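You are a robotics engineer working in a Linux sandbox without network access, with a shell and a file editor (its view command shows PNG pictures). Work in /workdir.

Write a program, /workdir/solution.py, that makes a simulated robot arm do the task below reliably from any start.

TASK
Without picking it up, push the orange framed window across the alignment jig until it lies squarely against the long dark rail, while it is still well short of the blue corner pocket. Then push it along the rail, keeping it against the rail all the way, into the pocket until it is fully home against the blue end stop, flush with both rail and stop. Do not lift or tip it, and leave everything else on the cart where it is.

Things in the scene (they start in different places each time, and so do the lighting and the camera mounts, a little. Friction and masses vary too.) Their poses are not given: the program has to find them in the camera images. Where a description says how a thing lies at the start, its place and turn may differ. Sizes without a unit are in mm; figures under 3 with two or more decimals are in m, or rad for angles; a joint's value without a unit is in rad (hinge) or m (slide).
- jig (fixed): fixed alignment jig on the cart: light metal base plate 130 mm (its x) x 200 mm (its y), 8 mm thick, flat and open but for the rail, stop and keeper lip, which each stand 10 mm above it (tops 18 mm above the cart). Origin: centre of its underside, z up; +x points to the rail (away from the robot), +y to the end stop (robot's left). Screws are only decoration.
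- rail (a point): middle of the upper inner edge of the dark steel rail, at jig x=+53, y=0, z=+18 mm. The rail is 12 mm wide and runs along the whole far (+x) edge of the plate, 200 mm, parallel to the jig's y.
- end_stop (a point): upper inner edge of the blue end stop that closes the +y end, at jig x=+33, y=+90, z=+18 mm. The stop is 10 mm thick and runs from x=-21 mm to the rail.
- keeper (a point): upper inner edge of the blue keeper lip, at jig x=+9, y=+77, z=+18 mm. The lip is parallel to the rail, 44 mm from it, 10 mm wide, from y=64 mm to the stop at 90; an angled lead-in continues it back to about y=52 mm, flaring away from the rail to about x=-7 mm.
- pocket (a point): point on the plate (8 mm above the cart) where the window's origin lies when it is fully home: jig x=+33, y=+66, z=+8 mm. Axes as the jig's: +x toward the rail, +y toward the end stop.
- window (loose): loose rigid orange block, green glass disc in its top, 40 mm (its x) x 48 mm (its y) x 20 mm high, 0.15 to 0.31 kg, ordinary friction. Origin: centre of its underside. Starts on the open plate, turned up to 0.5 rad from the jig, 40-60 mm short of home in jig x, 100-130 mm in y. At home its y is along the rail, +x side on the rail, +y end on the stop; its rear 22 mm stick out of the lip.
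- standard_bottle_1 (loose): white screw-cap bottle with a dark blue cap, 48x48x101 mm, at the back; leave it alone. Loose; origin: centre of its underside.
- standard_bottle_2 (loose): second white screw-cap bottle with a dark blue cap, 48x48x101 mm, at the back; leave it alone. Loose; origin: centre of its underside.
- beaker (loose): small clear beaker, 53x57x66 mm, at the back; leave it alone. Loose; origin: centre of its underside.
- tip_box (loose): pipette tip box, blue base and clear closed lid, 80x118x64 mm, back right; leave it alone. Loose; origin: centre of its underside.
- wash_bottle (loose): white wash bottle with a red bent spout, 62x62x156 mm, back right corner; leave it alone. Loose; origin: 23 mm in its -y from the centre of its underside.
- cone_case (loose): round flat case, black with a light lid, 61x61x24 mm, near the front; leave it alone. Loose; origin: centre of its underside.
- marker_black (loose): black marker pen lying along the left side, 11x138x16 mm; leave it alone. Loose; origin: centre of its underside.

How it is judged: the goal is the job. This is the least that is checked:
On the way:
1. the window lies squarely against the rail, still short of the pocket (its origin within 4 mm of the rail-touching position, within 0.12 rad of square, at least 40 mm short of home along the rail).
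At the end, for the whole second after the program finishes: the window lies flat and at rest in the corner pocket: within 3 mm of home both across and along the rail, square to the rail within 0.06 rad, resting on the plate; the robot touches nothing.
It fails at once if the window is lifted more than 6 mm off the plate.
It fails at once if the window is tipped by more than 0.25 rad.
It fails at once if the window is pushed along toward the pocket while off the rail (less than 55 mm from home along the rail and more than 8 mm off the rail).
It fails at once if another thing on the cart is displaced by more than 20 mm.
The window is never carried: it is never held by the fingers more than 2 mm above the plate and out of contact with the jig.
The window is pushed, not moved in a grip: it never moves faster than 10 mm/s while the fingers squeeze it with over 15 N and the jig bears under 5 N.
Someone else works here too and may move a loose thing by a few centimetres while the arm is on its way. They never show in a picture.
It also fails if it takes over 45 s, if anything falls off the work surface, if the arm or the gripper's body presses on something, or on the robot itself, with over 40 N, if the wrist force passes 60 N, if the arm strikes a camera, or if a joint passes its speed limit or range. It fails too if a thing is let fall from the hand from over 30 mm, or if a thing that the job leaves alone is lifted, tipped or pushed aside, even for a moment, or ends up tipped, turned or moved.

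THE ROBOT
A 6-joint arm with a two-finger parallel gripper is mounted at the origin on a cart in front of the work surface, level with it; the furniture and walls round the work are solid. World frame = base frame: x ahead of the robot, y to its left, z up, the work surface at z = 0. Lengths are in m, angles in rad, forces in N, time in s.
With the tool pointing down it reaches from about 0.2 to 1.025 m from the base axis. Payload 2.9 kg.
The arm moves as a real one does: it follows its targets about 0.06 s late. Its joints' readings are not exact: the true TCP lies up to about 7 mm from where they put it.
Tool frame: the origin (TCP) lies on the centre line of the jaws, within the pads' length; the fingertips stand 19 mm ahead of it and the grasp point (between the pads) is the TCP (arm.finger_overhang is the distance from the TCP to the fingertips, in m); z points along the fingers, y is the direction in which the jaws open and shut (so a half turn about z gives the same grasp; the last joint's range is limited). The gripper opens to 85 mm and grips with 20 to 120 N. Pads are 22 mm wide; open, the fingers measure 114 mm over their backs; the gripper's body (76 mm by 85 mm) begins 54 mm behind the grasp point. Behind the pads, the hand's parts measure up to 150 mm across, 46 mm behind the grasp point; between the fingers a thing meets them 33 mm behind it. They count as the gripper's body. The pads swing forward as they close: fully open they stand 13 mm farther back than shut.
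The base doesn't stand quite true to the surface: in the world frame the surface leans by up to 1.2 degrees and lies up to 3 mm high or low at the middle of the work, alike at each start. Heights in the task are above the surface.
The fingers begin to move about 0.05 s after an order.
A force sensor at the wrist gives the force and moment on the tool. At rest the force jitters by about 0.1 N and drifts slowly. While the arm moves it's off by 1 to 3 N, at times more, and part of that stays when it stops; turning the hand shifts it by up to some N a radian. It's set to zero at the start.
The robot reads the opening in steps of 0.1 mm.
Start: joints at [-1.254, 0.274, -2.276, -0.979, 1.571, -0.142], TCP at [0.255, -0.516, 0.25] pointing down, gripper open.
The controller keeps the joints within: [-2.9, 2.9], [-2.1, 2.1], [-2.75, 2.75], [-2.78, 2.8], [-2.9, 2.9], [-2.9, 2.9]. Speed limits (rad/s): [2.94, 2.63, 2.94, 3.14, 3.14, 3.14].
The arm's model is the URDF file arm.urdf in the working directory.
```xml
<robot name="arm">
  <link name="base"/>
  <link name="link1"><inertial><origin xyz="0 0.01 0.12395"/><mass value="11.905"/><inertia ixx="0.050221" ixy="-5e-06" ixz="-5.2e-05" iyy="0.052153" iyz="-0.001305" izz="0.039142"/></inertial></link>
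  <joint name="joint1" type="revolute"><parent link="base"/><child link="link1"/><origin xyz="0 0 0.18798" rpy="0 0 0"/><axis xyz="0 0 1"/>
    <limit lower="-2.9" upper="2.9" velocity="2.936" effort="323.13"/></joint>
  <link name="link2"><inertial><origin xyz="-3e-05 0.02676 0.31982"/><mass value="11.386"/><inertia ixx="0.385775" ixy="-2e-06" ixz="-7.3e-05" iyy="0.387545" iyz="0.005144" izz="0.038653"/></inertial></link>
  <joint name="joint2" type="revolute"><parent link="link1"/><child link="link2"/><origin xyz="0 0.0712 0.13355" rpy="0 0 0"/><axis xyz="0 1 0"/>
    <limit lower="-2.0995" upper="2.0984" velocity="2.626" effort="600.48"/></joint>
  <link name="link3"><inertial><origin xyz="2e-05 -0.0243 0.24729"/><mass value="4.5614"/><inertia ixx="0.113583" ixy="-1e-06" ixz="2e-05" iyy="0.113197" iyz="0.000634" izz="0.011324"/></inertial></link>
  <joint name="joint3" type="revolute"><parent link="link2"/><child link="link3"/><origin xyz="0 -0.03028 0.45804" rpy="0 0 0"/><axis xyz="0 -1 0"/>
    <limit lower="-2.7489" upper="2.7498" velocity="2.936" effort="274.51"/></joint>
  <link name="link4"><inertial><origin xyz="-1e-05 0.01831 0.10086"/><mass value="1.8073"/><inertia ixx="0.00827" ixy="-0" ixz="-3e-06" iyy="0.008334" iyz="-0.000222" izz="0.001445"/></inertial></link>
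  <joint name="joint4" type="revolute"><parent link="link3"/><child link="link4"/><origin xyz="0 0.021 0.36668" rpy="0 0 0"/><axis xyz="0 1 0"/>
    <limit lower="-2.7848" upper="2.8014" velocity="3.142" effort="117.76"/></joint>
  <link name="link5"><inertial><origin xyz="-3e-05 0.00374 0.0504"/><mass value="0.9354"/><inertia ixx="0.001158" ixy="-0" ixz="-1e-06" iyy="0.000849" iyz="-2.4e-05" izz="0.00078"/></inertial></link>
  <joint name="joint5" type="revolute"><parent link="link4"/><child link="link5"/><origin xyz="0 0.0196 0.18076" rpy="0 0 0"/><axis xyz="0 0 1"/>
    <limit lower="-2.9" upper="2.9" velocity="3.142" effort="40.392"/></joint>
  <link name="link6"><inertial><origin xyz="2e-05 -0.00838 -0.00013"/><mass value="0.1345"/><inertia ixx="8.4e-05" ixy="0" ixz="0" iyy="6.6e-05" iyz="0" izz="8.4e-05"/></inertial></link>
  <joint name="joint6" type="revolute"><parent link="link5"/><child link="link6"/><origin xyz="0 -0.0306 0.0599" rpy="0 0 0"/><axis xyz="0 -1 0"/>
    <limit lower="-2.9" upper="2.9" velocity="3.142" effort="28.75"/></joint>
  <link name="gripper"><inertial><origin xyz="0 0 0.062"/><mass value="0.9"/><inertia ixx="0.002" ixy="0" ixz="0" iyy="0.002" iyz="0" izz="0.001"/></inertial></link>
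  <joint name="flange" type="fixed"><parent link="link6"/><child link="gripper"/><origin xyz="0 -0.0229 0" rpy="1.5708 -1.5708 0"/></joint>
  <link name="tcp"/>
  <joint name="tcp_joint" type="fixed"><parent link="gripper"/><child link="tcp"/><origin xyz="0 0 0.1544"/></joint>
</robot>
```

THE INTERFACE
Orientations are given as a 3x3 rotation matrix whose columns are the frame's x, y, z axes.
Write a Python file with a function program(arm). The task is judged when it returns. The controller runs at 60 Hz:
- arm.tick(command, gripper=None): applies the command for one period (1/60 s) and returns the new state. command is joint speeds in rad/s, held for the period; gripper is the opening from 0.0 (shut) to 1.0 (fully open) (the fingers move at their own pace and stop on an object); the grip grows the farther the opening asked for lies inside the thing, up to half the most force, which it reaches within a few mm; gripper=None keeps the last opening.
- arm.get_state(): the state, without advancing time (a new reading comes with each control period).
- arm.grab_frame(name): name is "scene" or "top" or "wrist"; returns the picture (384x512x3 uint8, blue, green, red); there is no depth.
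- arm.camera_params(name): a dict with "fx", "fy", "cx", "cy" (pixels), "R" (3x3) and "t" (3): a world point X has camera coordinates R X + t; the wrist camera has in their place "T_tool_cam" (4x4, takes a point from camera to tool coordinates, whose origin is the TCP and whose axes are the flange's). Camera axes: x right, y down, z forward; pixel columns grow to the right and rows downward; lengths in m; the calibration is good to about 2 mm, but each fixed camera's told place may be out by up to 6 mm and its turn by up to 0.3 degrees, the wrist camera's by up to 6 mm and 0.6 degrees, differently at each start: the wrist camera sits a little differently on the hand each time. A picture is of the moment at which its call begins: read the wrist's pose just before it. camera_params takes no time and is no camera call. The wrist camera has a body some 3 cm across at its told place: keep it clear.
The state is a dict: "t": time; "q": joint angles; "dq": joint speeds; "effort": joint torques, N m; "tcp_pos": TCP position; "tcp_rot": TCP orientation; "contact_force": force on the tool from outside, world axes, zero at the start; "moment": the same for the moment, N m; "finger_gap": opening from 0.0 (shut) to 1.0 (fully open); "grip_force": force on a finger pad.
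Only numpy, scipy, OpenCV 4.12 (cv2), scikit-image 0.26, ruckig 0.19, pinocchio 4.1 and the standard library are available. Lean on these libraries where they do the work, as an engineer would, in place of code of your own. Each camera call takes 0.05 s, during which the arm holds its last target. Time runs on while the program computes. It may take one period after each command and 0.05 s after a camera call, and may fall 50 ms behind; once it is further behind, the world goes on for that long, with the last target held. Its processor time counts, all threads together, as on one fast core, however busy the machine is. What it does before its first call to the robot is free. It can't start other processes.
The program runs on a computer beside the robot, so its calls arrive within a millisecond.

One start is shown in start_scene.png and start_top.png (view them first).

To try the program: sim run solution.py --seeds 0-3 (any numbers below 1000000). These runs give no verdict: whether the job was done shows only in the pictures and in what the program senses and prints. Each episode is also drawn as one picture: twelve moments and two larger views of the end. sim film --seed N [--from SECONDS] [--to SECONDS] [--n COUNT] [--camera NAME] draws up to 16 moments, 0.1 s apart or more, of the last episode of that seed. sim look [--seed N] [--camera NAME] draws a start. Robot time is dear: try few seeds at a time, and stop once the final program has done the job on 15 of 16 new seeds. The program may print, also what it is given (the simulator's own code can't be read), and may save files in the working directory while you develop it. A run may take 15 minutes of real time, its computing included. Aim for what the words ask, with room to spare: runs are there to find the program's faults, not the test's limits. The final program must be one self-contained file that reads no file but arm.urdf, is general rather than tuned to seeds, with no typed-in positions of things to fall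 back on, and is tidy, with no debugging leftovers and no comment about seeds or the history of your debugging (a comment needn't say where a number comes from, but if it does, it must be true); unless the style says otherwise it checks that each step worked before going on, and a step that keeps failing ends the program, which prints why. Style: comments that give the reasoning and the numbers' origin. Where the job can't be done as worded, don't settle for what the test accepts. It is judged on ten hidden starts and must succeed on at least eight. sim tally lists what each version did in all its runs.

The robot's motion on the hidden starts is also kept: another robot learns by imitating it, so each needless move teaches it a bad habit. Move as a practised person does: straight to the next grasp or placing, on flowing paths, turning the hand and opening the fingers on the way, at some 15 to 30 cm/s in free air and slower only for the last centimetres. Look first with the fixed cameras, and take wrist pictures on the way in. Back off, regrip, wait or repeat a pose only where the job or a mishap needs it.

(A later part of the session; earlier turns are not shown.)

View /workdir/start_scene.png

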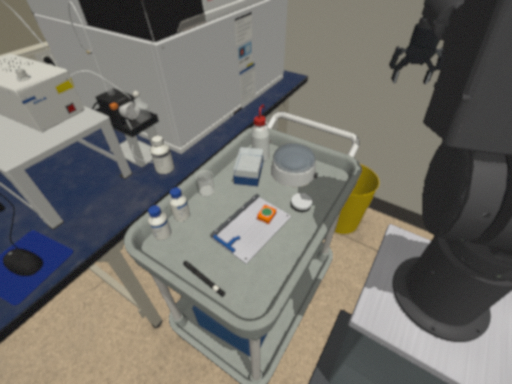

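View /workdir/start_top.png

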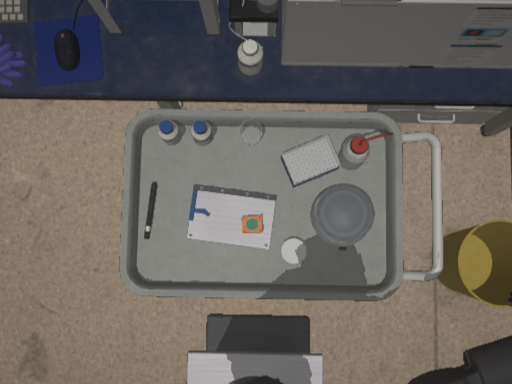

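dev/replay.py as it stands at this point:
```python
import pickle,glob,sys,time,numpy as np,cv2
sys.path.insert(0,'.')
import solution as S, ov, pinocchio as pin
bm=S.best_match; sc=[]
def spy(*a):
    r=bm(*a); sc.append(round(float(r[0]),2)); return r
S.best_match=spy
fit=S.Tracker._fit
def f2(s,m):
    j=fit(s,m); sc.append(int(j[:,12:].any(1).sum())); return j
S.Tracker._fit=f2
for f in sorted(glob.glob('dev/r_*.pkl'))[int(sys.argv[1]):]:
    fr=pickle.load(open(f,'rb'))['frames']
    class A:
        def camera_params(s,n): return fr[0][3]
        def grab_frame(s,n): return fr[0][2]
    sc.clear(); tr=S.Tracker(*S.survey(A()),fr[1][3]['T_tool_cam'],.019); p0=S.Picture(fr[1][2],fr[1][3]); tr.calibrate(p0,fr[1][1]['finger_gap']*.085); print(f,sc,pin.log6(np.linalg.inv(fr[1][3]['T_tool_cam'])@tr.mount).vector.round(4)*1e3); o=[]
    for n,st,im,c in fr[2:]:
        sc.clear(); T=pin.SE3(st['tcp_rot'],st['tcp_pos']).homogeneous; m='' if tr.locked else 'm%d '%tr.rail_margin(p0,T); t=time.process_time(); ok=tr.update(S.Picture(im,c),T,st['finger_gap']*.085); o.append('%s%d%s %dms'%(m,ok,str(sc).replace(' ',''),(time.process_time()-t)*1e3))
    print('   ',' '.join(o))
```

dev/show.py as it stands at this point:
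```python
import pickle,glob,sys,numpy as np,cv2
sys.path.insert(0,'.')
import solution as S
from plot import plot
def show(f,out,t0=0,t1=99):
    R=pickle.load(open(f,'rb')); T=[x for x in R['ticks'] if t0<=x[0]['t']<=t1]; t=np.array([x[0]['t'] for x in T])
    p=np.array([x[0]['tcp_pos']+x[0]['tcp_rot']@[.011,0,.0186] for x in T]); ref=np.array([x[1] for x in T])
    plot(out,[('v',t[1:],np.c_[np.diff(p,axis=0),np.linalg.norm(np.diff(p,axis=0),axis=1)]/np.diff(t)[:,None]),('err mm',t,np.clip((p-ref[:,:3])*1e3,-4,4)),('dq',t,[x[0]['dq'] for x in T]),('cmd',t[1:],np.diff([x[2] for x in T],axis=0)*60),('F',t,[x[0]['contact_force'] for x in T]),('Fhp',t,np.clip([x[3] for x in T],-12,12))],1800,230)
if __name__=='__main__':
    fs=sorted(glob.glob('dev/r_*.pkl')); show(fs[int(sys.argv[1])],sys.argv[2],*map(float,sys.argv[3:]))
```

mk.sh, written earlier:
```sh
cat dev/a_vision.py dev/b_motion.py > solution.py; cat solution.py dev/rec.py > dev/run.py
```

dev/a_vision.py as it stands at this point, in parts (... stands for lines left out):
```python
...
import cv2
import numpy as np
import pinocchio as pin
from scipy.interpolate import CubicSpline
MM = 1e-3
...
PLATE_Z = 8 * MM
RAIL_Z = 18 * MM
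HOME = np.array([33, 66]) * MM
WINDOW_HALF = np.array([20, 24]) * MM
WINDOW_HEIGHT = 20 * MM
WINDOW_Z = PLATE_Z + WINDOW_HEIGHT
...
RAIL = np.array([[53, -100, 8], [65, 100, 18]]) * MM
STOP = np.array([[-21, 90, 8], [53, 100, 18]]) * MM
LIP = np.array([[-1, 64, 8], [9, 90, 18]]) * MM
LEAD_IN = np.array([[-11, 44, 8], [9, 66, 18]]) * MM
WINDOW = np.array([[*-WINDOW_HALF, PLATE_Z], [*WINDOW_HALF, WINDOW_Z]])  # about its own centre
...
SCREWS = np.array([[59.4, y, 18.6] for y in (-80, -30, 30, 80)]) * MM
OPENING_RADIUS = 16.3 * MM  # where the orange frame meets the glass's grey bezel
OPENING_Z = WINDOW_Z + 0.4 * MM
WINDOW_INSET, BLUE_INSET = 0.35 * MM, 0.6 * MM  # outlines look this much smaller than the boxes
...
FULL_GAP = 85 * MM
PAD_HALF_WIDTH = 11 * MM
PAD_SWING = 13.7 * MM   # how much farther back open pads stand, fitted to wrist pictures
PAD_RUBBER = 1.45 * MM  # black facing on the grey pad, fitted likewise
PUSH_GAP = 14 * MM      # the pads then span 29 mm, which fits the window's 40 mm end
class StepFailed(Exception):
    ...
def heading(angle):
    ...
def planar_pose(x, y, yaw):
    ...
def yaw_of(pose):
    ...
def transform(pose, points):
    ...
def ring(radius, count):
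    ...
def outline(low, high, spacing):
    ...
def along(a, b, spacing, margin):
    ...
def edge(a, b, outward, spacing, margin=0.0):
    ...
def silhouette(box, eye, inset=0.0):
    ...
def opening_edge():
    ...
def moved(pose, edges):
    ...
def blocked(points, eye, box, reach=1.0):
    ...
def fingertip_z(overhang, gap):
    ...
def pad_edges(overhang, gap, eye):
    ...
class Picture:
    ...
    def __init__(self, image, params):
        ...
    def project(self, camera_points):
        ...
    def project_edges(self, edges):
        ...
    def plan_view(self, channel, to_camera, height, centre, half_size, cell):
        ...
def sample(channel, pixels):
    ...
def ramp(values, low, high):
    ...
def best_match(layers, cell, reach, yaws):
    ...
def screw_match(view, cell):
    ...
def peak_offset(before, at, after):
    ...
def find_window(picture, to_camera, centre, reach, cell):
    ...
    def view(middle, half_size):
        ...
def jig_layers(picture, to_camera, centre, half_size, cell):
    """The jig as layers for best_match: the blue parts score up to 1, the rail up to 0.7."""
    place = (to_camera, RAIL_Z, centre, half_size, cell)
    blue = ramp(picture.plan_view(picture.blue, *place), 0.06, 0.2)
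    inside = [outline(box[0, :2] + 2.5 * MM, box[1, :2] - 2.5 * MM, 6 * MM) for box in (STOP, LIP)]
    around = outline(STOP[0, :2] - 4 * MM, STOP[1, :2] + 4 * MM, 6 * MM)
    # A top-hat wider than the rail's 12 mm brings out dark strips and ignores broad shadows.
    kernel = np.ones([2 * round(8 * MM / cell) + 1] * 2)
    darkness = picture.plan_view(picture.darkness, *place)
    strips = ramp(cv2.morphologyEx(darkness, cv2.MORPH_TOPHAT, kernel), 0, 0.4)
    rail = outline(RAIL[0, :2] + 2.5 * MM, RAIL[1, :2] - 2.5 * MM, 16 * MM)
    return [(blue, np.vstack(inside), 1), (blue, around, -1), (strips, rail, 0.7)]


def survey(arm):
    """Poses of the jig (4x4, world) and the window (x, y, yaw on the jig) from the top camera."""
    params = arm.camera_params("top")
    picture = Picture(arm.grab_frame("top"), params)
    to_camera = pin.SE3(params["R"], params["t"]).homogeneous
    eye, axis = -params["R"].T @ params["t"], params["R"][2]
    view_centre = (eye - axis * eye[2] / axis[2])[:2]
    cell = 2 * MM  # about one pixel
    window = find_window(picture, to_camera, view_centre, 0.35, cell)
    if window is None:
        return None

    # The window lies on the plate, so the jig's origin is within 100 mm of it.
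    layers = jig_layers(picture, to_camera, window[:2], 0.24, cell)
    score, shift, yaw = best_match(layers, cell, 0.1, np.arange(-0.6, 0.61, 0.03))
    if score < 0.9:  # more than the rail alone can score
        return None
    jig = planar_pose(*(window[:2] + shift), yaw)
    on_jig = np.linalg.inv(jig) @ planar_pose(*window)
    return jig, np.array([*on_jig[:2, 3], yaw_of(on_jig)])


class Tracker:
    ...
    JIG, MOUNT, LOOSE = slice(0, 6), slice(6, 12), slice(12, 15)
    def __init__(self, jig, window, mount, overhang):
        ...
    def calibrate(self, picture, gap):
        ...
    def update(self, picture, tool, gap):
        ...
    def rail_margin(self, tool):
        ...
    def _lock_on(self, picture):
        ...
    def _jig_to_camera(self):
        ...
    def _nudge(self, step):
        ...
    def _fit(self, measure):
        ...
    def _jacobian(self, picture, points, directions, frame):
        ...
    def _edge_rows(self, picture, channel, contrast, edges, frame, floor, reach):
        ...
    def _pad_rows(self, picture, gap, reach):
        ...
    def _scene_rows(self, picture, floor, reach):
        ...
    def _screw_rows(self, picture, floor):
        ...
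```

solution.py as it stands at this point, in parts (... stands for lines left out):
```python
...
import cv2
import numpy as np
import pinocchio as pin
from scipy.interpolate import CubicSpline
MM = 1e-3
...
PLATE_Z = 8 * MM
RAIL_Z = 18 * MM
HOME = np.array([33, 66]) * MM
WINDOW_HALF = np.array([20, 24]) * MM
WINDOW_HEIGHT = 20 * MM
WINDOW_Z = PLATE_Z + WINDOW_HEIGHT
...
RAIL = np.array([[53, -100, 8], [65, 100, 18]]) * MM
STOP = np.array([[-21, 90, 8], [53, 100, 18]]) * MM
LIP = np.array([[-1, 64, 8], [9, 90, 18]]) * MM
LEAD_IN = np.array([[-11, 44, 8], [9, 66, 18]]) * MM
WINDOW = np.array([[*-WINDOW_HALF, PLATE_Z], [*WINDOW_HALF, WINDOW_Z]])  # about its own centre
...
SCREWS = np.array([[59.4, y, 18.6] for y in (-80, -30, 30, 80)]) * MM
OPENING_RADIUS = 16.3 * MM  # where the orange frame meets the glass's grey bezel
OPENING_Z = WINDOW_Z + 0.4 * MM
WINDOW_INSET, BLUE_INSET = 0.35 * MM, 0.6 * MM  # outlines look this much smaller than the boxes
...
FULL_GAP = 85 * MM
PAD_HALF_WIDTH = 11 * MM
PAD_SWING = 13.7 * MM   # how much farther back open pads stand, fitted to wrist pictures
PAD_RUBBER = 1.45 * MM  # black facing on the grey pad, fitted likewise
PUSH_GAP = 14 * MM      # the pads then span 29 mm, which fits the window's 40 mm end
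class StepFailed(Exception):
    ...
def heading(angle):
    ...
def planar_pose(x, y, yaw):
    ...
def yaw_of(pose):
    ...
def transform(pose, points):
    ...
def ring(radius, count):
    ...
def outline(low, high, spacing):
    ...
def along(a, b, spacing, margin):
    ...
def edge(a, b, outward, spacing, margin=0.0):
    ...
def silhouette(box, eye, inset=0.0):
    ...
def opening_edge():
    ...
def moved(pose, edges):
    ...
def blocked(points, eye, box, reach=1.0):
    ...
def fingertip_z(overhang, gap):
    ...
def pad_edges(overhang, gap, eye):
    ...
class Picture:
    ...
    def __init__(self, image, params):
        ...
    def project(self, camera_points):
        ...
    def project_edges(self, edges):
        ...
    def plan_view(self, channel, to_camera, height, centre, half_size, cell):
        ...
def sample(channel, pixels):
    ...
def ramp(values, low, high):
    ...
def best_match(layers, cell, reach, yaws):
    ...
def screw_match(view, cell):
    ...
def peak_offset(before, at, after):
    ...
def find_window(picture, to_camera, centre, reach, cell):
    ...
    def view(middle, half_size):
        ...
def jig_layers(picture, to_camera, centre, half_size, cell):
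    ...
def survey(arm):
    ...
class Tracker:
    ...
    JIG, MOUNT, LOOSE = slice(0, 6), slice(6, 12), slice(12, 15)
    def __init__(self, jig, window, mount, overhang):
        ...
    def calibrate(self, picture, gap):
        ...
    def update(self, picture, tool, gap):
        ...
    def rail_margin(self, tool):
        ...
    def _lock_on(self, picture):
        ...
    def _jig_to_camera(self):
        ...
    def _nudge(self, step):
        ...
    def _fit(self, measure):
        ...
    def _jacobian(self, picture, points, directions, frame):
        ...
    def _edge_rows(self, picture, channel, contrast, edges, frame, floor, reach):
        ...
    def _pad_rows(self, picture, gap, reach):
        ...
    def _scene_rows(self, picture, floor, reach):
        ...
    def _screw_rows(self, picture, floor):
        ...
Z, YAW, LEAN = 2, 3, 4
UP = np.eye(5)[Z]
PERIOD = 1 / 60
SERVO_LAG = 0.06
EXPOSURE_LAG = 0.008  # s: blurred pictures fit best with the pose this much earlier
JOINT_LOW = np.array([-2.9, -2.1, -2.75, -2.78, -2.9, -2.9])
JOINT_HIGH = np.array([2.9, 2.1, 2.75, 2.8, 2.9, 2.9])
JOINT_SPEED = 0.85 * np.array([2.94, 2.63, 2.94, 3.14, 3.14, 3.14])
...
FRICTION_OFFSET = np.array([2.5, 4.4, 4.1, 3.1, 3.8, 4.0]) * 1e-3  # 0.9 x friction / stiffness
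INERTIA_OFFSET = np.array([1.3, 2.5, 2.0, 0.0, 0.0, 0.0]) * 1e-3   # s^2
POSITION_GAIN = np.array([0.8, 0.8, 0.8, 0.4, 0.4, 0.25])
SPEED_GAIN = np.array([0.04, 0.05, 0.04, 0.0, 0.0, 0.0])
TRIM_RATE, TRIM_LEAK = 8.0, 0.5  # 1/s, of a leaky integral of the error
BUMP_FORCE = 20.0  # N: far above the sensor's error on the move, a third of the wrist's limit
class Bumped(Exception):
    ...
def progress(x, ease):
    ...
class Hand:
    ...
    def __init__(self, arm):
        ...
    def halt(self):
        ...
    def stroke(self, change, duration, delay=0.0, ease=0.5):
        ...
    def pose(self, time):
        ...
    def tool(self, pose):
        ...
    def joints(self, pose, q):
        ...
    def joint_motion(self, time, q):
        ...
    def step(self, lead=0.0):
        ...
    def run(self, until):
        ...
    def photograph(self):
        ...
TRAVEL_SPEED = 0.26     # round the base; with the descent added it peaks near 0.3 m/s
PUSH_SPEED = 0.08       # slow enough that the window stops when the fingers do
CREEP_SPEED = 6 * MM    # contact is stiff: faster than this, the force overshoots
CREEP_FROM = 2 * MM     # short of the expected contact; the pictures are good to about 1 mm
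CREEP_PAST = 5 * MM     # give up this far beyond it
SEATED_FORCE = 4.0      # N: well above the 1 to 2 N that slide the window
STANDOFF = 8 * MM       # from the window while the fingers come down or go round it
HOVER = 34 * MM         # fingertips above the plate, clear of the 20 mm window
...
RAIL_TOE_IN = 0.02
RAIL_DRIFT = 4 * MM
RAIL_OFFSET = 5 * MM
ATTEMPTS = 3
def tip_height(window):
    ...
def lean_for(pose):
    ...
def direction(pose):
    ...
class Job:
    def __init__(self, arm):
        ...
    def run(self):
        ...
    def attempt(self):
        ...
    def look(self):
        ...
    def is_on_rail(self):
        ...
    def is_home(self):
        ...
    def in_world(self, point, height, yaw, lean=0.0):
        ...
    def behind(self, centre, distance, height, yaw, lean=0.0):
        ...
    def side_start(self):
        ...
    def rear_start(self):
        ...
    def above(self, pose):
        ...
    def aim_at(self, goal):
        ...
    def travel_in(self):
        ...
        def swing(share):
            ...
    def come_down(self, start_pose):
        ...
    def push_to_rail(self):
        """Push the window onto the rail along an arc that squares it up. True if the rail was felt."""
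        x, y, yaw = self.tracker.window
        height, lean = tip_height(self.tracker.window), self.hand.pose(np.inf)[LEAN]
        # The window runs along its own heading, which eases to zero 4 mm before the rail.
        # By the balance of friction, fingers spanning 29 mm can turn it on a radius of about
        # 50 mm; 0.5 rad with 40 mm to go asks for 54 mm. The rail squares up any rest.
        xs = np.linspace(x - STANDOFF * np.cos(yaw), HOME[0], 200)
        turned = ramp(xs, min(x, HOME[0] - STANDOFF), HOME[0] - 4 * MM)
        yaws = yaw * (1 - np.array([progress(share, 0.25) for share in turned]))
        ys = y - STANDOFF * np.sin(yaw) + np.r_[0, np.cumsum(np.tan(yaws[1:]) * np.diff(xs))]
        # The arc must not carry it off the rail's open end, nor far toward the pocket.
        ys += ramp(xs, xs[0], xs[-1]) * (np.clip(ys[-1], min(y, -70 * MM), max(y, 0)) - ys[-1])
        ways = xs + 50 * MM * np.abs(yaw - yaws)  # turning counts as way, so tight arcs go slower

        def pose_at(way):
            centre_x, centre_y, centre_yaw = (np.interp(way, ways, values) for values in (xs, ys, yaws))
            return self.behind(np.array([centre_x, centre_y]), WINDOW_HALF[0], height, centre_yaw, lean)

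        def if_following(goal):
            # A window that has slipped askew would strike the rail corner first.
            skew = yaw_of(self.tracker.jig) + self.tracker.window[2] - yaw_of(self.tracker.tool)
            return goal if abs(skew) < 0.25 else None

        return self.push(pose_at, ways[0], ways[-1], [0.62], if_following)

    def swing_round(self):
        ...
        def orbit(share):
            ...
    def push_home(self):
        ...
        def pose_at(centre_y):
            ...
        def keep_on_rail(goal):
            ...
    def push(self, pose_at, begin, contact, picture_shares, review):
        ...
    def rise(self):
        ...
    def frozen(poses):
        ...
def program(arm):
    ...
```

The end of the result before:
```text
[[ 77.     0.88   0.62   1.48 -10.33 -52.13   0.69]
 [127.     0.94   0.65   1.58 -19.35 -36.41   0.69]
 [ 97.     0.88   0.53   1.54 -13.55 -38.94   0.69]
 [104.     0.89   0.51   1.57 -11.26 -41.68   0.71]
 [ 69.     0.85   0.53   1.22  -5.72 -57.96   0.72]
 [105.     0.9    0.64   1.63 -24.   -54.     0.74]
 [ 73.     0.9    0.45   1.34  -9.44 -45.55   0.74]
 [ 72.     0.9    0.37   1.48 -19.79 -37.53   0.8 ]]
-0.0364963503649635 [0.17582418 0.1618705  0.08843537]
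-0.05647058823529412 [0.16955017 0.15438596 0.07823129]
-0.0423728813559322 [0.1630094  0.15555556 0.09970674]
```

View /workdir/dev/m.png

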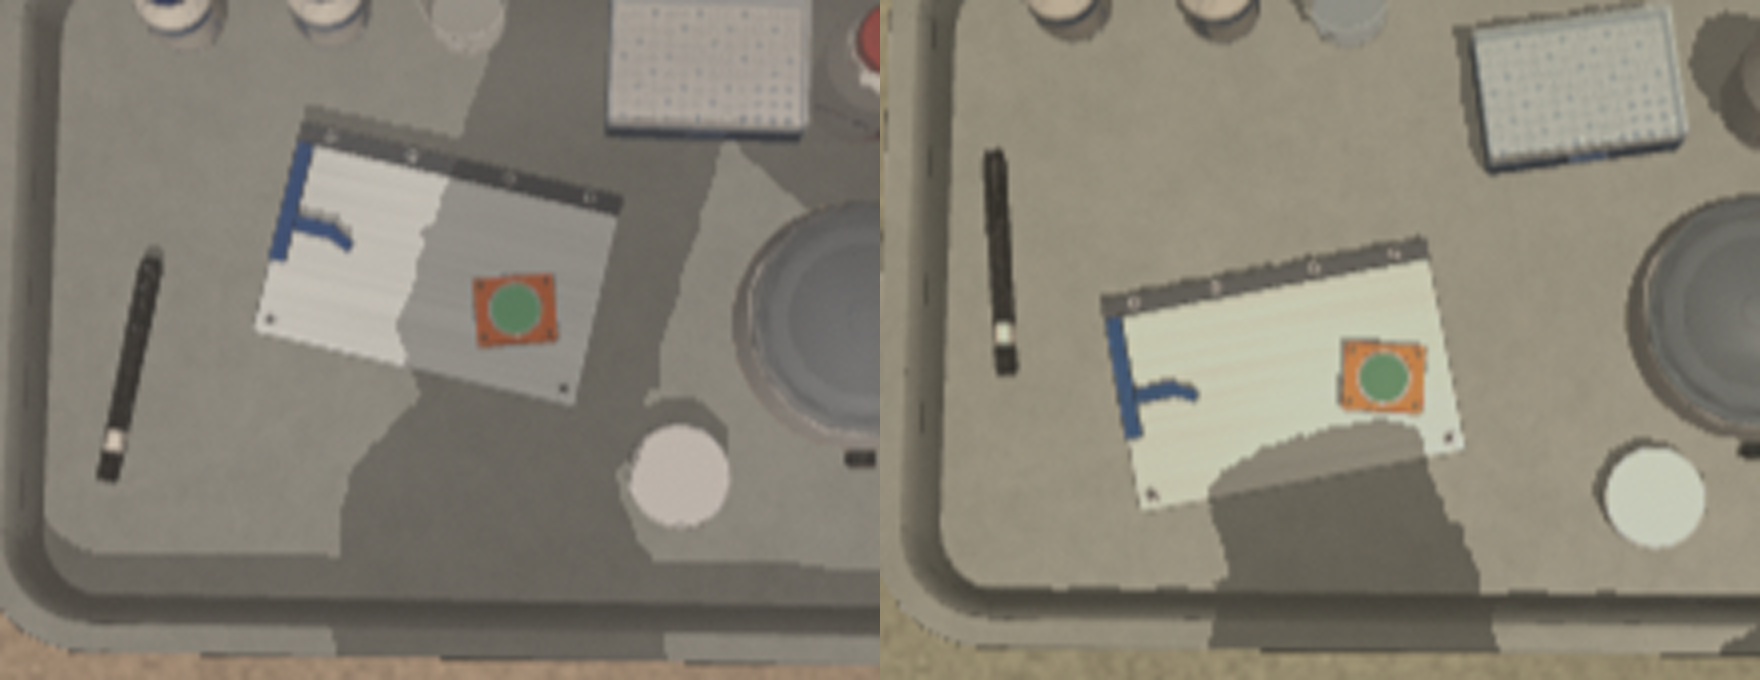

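```bash
cd /workdir; sed -i 's/picture.plan_view(picture.blue, \*place), 0.06, 0.2)/picture.plan_view(picture.blue, *place), 0.03, 0.13)/; s/if score < 0.9:  # more than the rail alone can score/if score < 0.8:  # the rail alone is not enough/' dev/a_vision.py; sh dev/mk.sh; python3 dev/t_top.py | head -7; python3 dev/replay.py -6 | grep -v '^dev' | cut -c1-260; for s in 5002 220 223; do sim run dev/run.py --seeds $s; done; python3 dev/show.py -2 dev/pl.png 3
```

View /workdir/dev/pl.png

```text
167
[[  1.     0.61   0.31   1.28 -28.12 -62.92  -0.35]
 [  4.32   0.73   0.4    1.47 -24.   -61.56  -0.27]
 [ 85.     0.9    0.56   1.6  -14.78 -46.62   0.17]
 [164.68   0.96   0.71   1.66  -5.23 -35.11   0.72]
 [168.     0.96   0.77   1.67  -4.01 -33.68   0.77]]
[[ 68.     0.61   0.31   1.55 -20.05 -37.76  -0.08]
seed 5002: ran (11.43 s)
  peaks (forces smoothed over 0.04 s; joint_speed as a share of its limit): {'wrist_N': 7.13, 'joint_speed': 0.63}
  printed:
    The window is home: seen +0.1 mm across the rail, -0.0 mm along it and +0.008 rad from flush.
    dev/r_1799221617196.pkl
    2.40 1 win  -20.8  -55.0  0.069  tip   34.3 -121.1 194.2  jig 460.0 17.2 -3.6 -0.210
    2.80 1 win  -20.9  -54.7  0.068  tip  -33.5  -68.0 115.7  jig 460.0 17.1 -3.2 -0.210
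    3.20 1 win  -22.0  -54.7  0.068  tip  -53.5  -57.1  49.7  jig 460.0 17.2 -3.0 -0.210
    3.63 1 win  -21.6  -54.7  0.067  tip  -54.0  -57.2  18.5  jig 459.9 17.1 -2.8 -0.209
    4.52 1 win   15.1  -54.4  0.016  tip   -8.2  -54.0   6.0  jig 458.2 18.2 -2.5 -0.208
    5.60 1 win   33.0  -53.6  0.000  tip    9.9  -52.7   6.1  jig 458.7 18.0 -2.5 -0.208
    7.52 1 win   32.8  -26.2 -0.003  tip   27.7  -49.9   6.8  jig 459.3 16.1 -2.7 -0.206
    8.20 1 win   33.1   39.5 -0.000  tip   29.9   15.6   5.6  jig 459.4 16.2 -2.4 -0.206
    10.13 1 win   33.1   66.0  0.008  tip   31.1   32.9  56.7  jig 459.3 16.9 -2.4 -0.207
    come_down end True@3.63; push_to_rail end True@5.53; swing_round end None@6.72; push_home end True@9.27; rise end None@10.07;
seed 5002 drawn, picture: /workdir/pics/film_27_5002.png
1 run
seed 220: ran (11.33 s)
  peaks (forces smoothed over 0.04 s; joint_speed as a share of its limit): {'wrist_N': 7.06, 'joint_speed': 0.63}
  printed:
    The window is home: seen +0.0 mm across the rail, -0.0 mm along it and +0.006 rad from flush.
    dev/r_1799221650565.pkl
    2.43 1 win   -8.9  -59.9  0.678  tip   42.9 -140.2 185.4  jig 448.8 49.3 -3.5 -0.201
    2.78 1 win   -9.1  -60.1  0.684  tip  -12.9  -91.2 115.6  jig 447.5 48.7 -3.1 -0.200
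    3.18 1 win   -8.9  -60.5  0.688  tip  -32.9  -80.5  48.8  jig 446.3 48.8 -2.9 -0.199
    3.62 1 win   -8.8  -60.5  0.690  tip  -33.4  -81.2  18.4  jig 446.5 48.8 -2.9 -0.198
    4.62 1 win   17.1  -47.1  0.179  tip   -6.0  -50.7   6.3  jig 444.9 48.9 -2.9 -0.182
    5.68 1 win   33.1  -47.3 -0.006  tip    9.8  -46.5   6.1  jig 445.1 48.8 -2.9 -0.183
    7.57 1 win   33.1  -22.7  0.001  tip   27.8  -46.4   6.2  jig 446.1 47.8 -2.8 -0.186
    8.22 1 win   33.1   40.5  0.001  tip   29.6   16.6   6.2  jig 445.9 47.5 -2.8 -0.187
    10.03 1 win   33.0   66.0  0.006  tip   31.0   33.5  56.9  jig 445.7 48.2 -2.9 -0.186
    come_down end True@3.62; push_to_rail end True@5.62; swing_round end None@6.80; push_home end True@9.17; rise end None@9.97;
seed 220 drawn, picture: /workdir/pics/film_28_220.png
1 run
seed 223: ran (12.05 s, 0.1 s of it while the program computed)
  peaks (forces smoothed over 0.04 s; joint_speed as a share of its limit): {'wrist_N': 8.58, 'joint_speed': 0.62}
  printed:
    The window is home: seen +0.1 mm across the rail, -0.0 mm along it and +0.004 rad from flush.
    dev/r_1799221685342.pkl
    2.98 1 win  -24.5  -42.5  0.658  tip   35.7 -135.9 224.3  jig 528.2 94.8 -5.8 -0.304
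    3.63 1 win  -24.2  -42.5  0.657  tip  -37.7  -66.1 113.5  jig 527.4 93.6 -4.0 -0.299
    4.03 1 win  -24.2  -42.7  0.662  tip  -47.4  -60.3  49.4  jig 527.9 94.1 -3.9 -0.299
    4.47 1 win  -24.1  -42.7  0.661  tip  -46.3  -59.9  17.9  jig 528.3 94.1 -3.7 -0.298
    5.58 1 win   12.8  -24.3  0.161  tip   -6.5  -27.1   6.8  jig 527.3 94.1 -4.4 -0.289
    6.63 1 win   32.9  -23.9  0.000  tip   13.4  -23.4   6.1  jig 527.7 94.0 -4.4 -0.292
    8.42 1 win   33.2   -4.5 -0.003  tip   28.2  -28.3   6.0  jig 527.8 93.0 -3.8 -0.293
    8.97 1 win   33.3   44.9  0.002  tip   30.2   21.0   6.2  jig 527.7 93.2 -3.9 -0.298
    10.70 1 win   33.1   66.0  0.004  tip   31.4   33.3  56.8  jig 527.6 93.7 -4.3 -0.297
    come_down end True@4.47; push_to_rail end True@6.57; swing_round end None@7.75; push_home end True@9.83; rise end None@10.63;
seed 223 drawn, picture: /workdir/pics/film_29_223.png
1 run
Traceback (most recent call last):
  File "/workdir/dev/replay.py", line 19, in <module>
    sc.clear(); T=pin.SE3(st['tcp_rot'],st['tcp_pos']).homogeneous; m='' if tr.locked else 'm%d '%tr.rail_margin(p0,T); t=time.process_time(); ok=tr.update(S.Picture(im,c),T,st['finger_gap']*.085); o.append('%s%d%s %dms'%(m,ok,str(sc).replace(' ',''),(time.process_time()-t)*1e3))
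                                                                                                  ~~~~~~~~~~~~~~^^^^^^
TypeError: Tracker.rail_margin() takes 2 positional arguments but 3 were given
```

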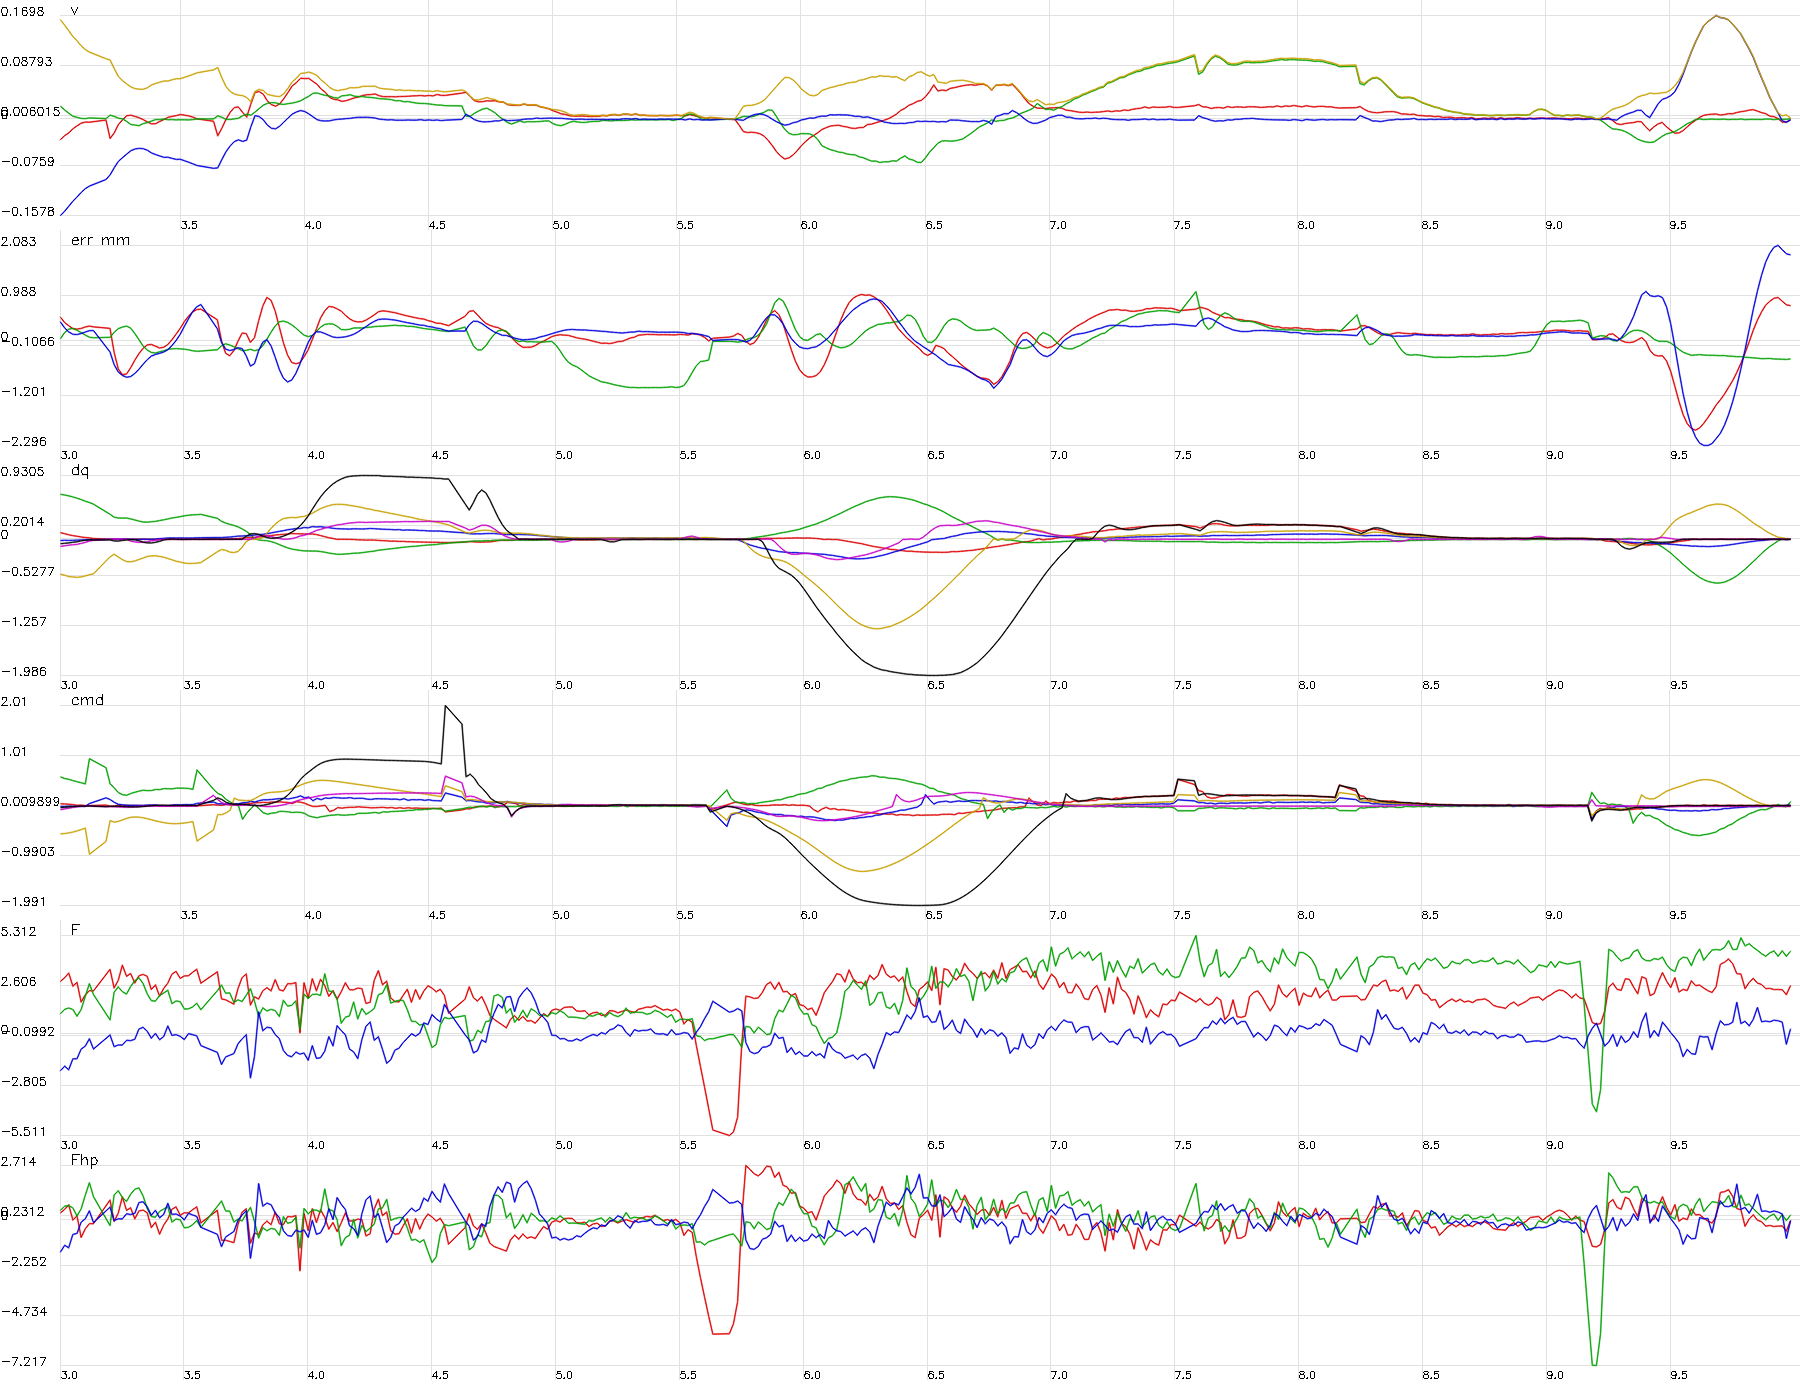

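```bash
cd /workdir; sed -i 's/rail_margin(p0,T)/rail_margin(T)/' dev/replay.py; python3 dev/replay.py -8 | grep -v '^dev' | cut -c1-240; python3 - <<'E'
s=open('dev/b_motion.py').read()
i=s.index("        # By the balance of friction"); j=s.index("        xs = np.linspace")
s=s[:i]+"        # Even 0.5 rad with 40 mm to go is an arc of over 50 mm radius, which fingers\n        # spanning 29 mm can steer. The rail squares up any rest.\n"+s[j:]
open('dev/b_motion.py','w').write(s)
E
sh dev/mk.sh; grep -n -i "green\|disc\|seed" solution.py; sim run solution.py --seeds 7001-7004 | grep -v drawn; sim run solution.py --seeds 7005-7008
```

```text
    m129 1[2.59,0.96,0.78,78] 51ms 1[0.97,0.8,116] 36ms 1[0.91,0.68,71] 34ms 1[0.96,0.85,116] 28ms 1[0.97,0.84,116] 31ms 1[0.97,0.82,75] 32ms 1[0.98,0.85,53] 35ms 1[0.97,0.91,86] 32ms 1[0.97,0.94,68] 39ms 1[0.98,0.97,78] 39ms
    m117 1[2.85,0.99,0.64,67] 49ms 1[0.99,0.94,116] 26ms 1[0.99,0.9,116] 27ms 1[0.99,0.87,116] 31ms 1[0.99,0.87,77] 31ms 1[0.99,0.87,55] 31ms 1[0.98,0.99,70] 31ms 1[0.99,0.98,69] 33ms 1[0.99,0.99,78] 32ms
    m13 1[1.1,0.96,0.73,116] 61ms 1[0.98,0.92,116] 35ms 1[0.99,0.94,116] 31ms 1[1.0,0.95,116] 31ms 1[1.0,0.95,116] 28ms 1[1.0,0.95,116] 43ms 1[0.99,0.94,116] 33ms 1[0.99,0.95,116] 32ms 1[1.0,0.89,81] 36ms 1[0.99,0.94,56] 40ms 1[0.99,0.89,84
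    m122 1[2.57,0.98,0.6,116] 48ms 1[0.98,0.84,116] 33ms 1[0.98,0.83,116] 33ms 1[0.98,0.82,116] 33ms 1[0.98,0.8,75] 33ms 1[0.98,0.82,51] 32ms 1[0.97,0.87,68] 31ms 1[0.98,0.86,68] 29ms 1[0.98,0.96,78] 31ms 1[0.98,0.96,78] 28ms 1[0.98,0.96,78
    m86 1[2.15,0.99,0.81,116] 56ms 1[0.98,0.97,116] 35ms 1[0.98,0.98,116] 35ms 1[0.99,0.96,116] 33ms 1[0.99,0.88,81] 38ms 1[0.99,0.98,57] 40ms 1[0.98,0.98,87] 38ms 1[0.99,0.96,87] 31ms 1[0.98,0.98,96] 37ms
    m111 1[1.97,0.98,0.64,71] 51ms 1[0.95,0.82,116] 29ms 1[0.95,0.82,116] 29ms 1[0.95,0.82,116] 28ms 1[0.96,0.84,76] 33ms 1[0.97,0.83,52] 36ms 1[0.92,0.95,87] 37ms 1[0.94,0.96,86] 26ms 1[0.89,0.93,96] 34ms
    m84 1[1.58,0.95,0.78,116] 43ms 1[0.94,0.77,116] 30ms 1[0.94,0.81,116] 33ms 1[0.94,0.81,116] 31ms 1[0.91,0.79,76] 34ms 1[0.96,0.81,52] 32ms 1[0.94,0.93,68] 29ms 1[0.96,0.93,69] 31ms 1[0.96,0.94,78] 31ms
    m103 1[1.77,0.96,0.78,116] 55ms 1[0.97,0.92,116] 38ms 1[0.96,0.93,116] 49ms 1[0.96,0.9,116] 39ms 1[0.97,0.83,81] 53ms 1[0.98,0.95,56] 51ms 1[0.97,0.87,86] 28ms 1[0.97,0.93,86] 36ms 1[0.97,0.96,78] 33ms
160:        blue, green, red = cv2.split(image.astype(np.float32))
161:        total = blue + green + red + 15  # the 15 calms the noise in black pixels
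236:    Only the orange frame is used: glare can bleach the green glass to grey.
seed 7001: ran (11.65 s)
  peaks (forces smoothed over 0.04 s; joint_speed as a share of its limit): {'wrist_N': 7.82, 'joint_speed': 0.61}
  printed:
    The window is home: seen +0.1 mm across the rail, -0.1 mm along it and +0.005 rad from flush.
seed 7002: ran (11.93 s)
  peaks (forces smoothed over 0.04 s; joint_speed as a share of its limit): {'wrist_N': 11.41, 'joint_speed': 0.61}
  printed:
    The window is home: seen +0.1 mm across the rail, -0.0 mm along it and +0.006 rad from flush.
seed 7003: ran (11.6 s)
  peaks (forces smoothed over 0.04 s; joint_speed as a share of its limit): {'wrist_N': 12.33, 'joint_speed': 0.62}
  printed:
    The window is home: seen +0.0 mm across the rail, -0.1 mm along it and +0.001 rad from flush.
seed 7004: ran (11.87 s)
  peaks (forces smoothed over 0.04 s; joint_speed as a share of its limit): {'wrist_N': 10.06, 'joint_speed': 0.62}
  printed:
    The window is home: seen +0.0 mm across the rail, -0.1 mm along it and +0.008 rad from flush.
4 run
seed 7005: ran (11.73 s)
  peaks (forces smoothed over 0.04 s; joint_speed as a share of its limit): {'wrist_N': 11.13, 'joint_speed': 0.61}
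  printed:
    The window is home: seen -0.3 mm across the rail, -0.3 mm along it and -0.005 rad from flush.
seed 7006: ran (11.3 s)
  peaks (forces smoothed over 0.04 s; joint_speed as a share of its limit): {'wrist_N': 15.02, 'joint_speed': 0.61}
  printed:
    The window is home: seen -0.4 mm across the rail, -0.4 mm along it and -0.014 rad from flush.
seed 7007: ran (11.73 s)
  peaks (forces smoothed over 0.04 s; joint_speed as a share of its limit): {'wrist_N': 11.32, 'joint_speed': 0.61}
  printed:
    The window is home: seen -0.6 mm across the rail, -0.3 mm along it and -0.007 rad from flush.
seed 7008: ran (11.08 s)
  peaks (forces smoothed over 0.04 s; joint_speed as a share of its limit): {'wrist_N': 7.87, 'joint_speed': 0.63}
  printed:
    The window is home: seen +0.1 mm across the rail, -0.0 mm along it and +0.005 rad from flush.
seed 7005 drawn, picture: /workdir/pics/film_37_7005.png
seed 7006 drawn, picture: /workdir/pics/film_37_7006.png
seed 7007 drawn, picture: /workdir/pics/film_37_7007.png
seed 7008 drawn, picture: /workdir/pics/film_37_7008.png
4 run
```

```bash
cd /workdir; sim run solution.py --seeds 7009-7012; sim run solution.py --seeds 7013-7016; ls pics/*_70*; sim film --seed 7007 --from 3.5 --to 10.8 --n 16 --camera wrist
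```

View /workdir/pics/film_37_7007.png

```text
seed 7009: ran (11.92 s)
  peaks (forces smoothed over 0.04 s; joint_speed as a share of its limit): {'wrist_N': 9.18, 'joint_speed': 0.62}
  printed:
    The window is home: seen +0.0 mm across the rail, -0.1 mm along it and +0.009 rad from flush.
seed 7010: ran (11.52 s)
  peaks (forces smoothed over 0.04 s; joint_speed as a share of its limit): {'wrist_N': 9.78, 'joint_speed': 0.61}
  printed:
    The window is home: seen +0.1 mm across the rail, -0.1 mm along it and +0.002 rad from flush.
seed 7011: ran (11.68 s)
  peaks (forces smoothed over 0.04 s; joint_speed as a share of its limit): {'wrist_N': 10.53, 'joint_speed': 0.62}
  printed:
    The window is home: seen +0.1 mm across the rail, -0.1 mm along it and -0.000 rad from flush.
seed 7012: ran (11.15 s)
  peaks (forces smoothed over 0.04 s; joint_speed as a share of its limit): {'wrist_N': 10.85, 'joint_speed': 0.62}
  printed:
    The window is home: seen -0.1 mm across the rail, -0.2 mm along it and -0.004 rad from flush.
seed 7009 drawn, picture: /workdir/pics/film_41_7009.png
seed 7010 drawn, picture: /workdir/pics/film_41_7010.png
seed 7011 drawn, picture: /workdir/pics/film_41_7011.png
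seed 7012 drawn, picture: /workdir/pics/film_41_7012.png
4 run
seed 7013: ran (11.72 s)
  peaks (forces smoothed over 0.04 s; joint_speed as a share of its limit): {'wrist_N': 10.84, 'joint_speed': 0.61}
  printed:
    The window is home: seen +0.0 mm across the rail, -0.1 mm along it and -0.000 rad from flush.
seed 7014: ran (11.1 s)
  peaks (forces smoothed over 0.04 s; joint_speed as a share of its limit): {'wrist_N': 7.47, 'joint_speed': 0.62}
  printed:
    The window is home: seen +0.2 mm across the rail, -0.0 mm along it and +0.007 rad from flush.
seed 7015: ran (11.72 s)
  peaks (forces smoothed over 0.04 s; joint_speed as a share of its limit): {'wrist_N': 8.35, 'joint_speed': 0.61}
  printed:
    The window is home: seen -0.7 mm across the rail, -0.4 mm along it and -0.011 rad from flush.
seed 7016: ran (11.73 s)
  peaks (forces smoothed over 0.04 s; joint_speed as a share of its limit): {'wrist_N': 8.84, 'joint_speed': 0.62}
  printed:
    The window is home: seen -0.0 mm across the rail, -0.1 mm along it and -0.000 rad from flush.
seed 7013 drawn, picture: /workdir/pics/film_45_7013.png
seed 7014 drawn, picture: /workdir/pics/film_45_7014.png
seed 7015 drawn, picture: /workdir/pics/film_45_7015.png
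seed 7016 drawn, picture: /workdir/pics/film_45_7016.png
4 run
pics/film_33_7001.png
pics/film_33_7002.png
pics/film_33_7003.png
pics/film_33_7004.png
pics/film_37_7005.png
pics/film_37_7006.png
pics/film_37_7007.png
pics/film_37_7008.png
pics/film_41_7009.png
pics/film_41_7010.png
pics/film_41_7011.png
pics/film_41_7012.png
pics/film_45_7013.png
pics/film_45_7014.png
pics/film_45_7015.png
pics/film_45_7016.png
pics/look_70.png
picture: /workdir/pics/part_0_7007.png
```

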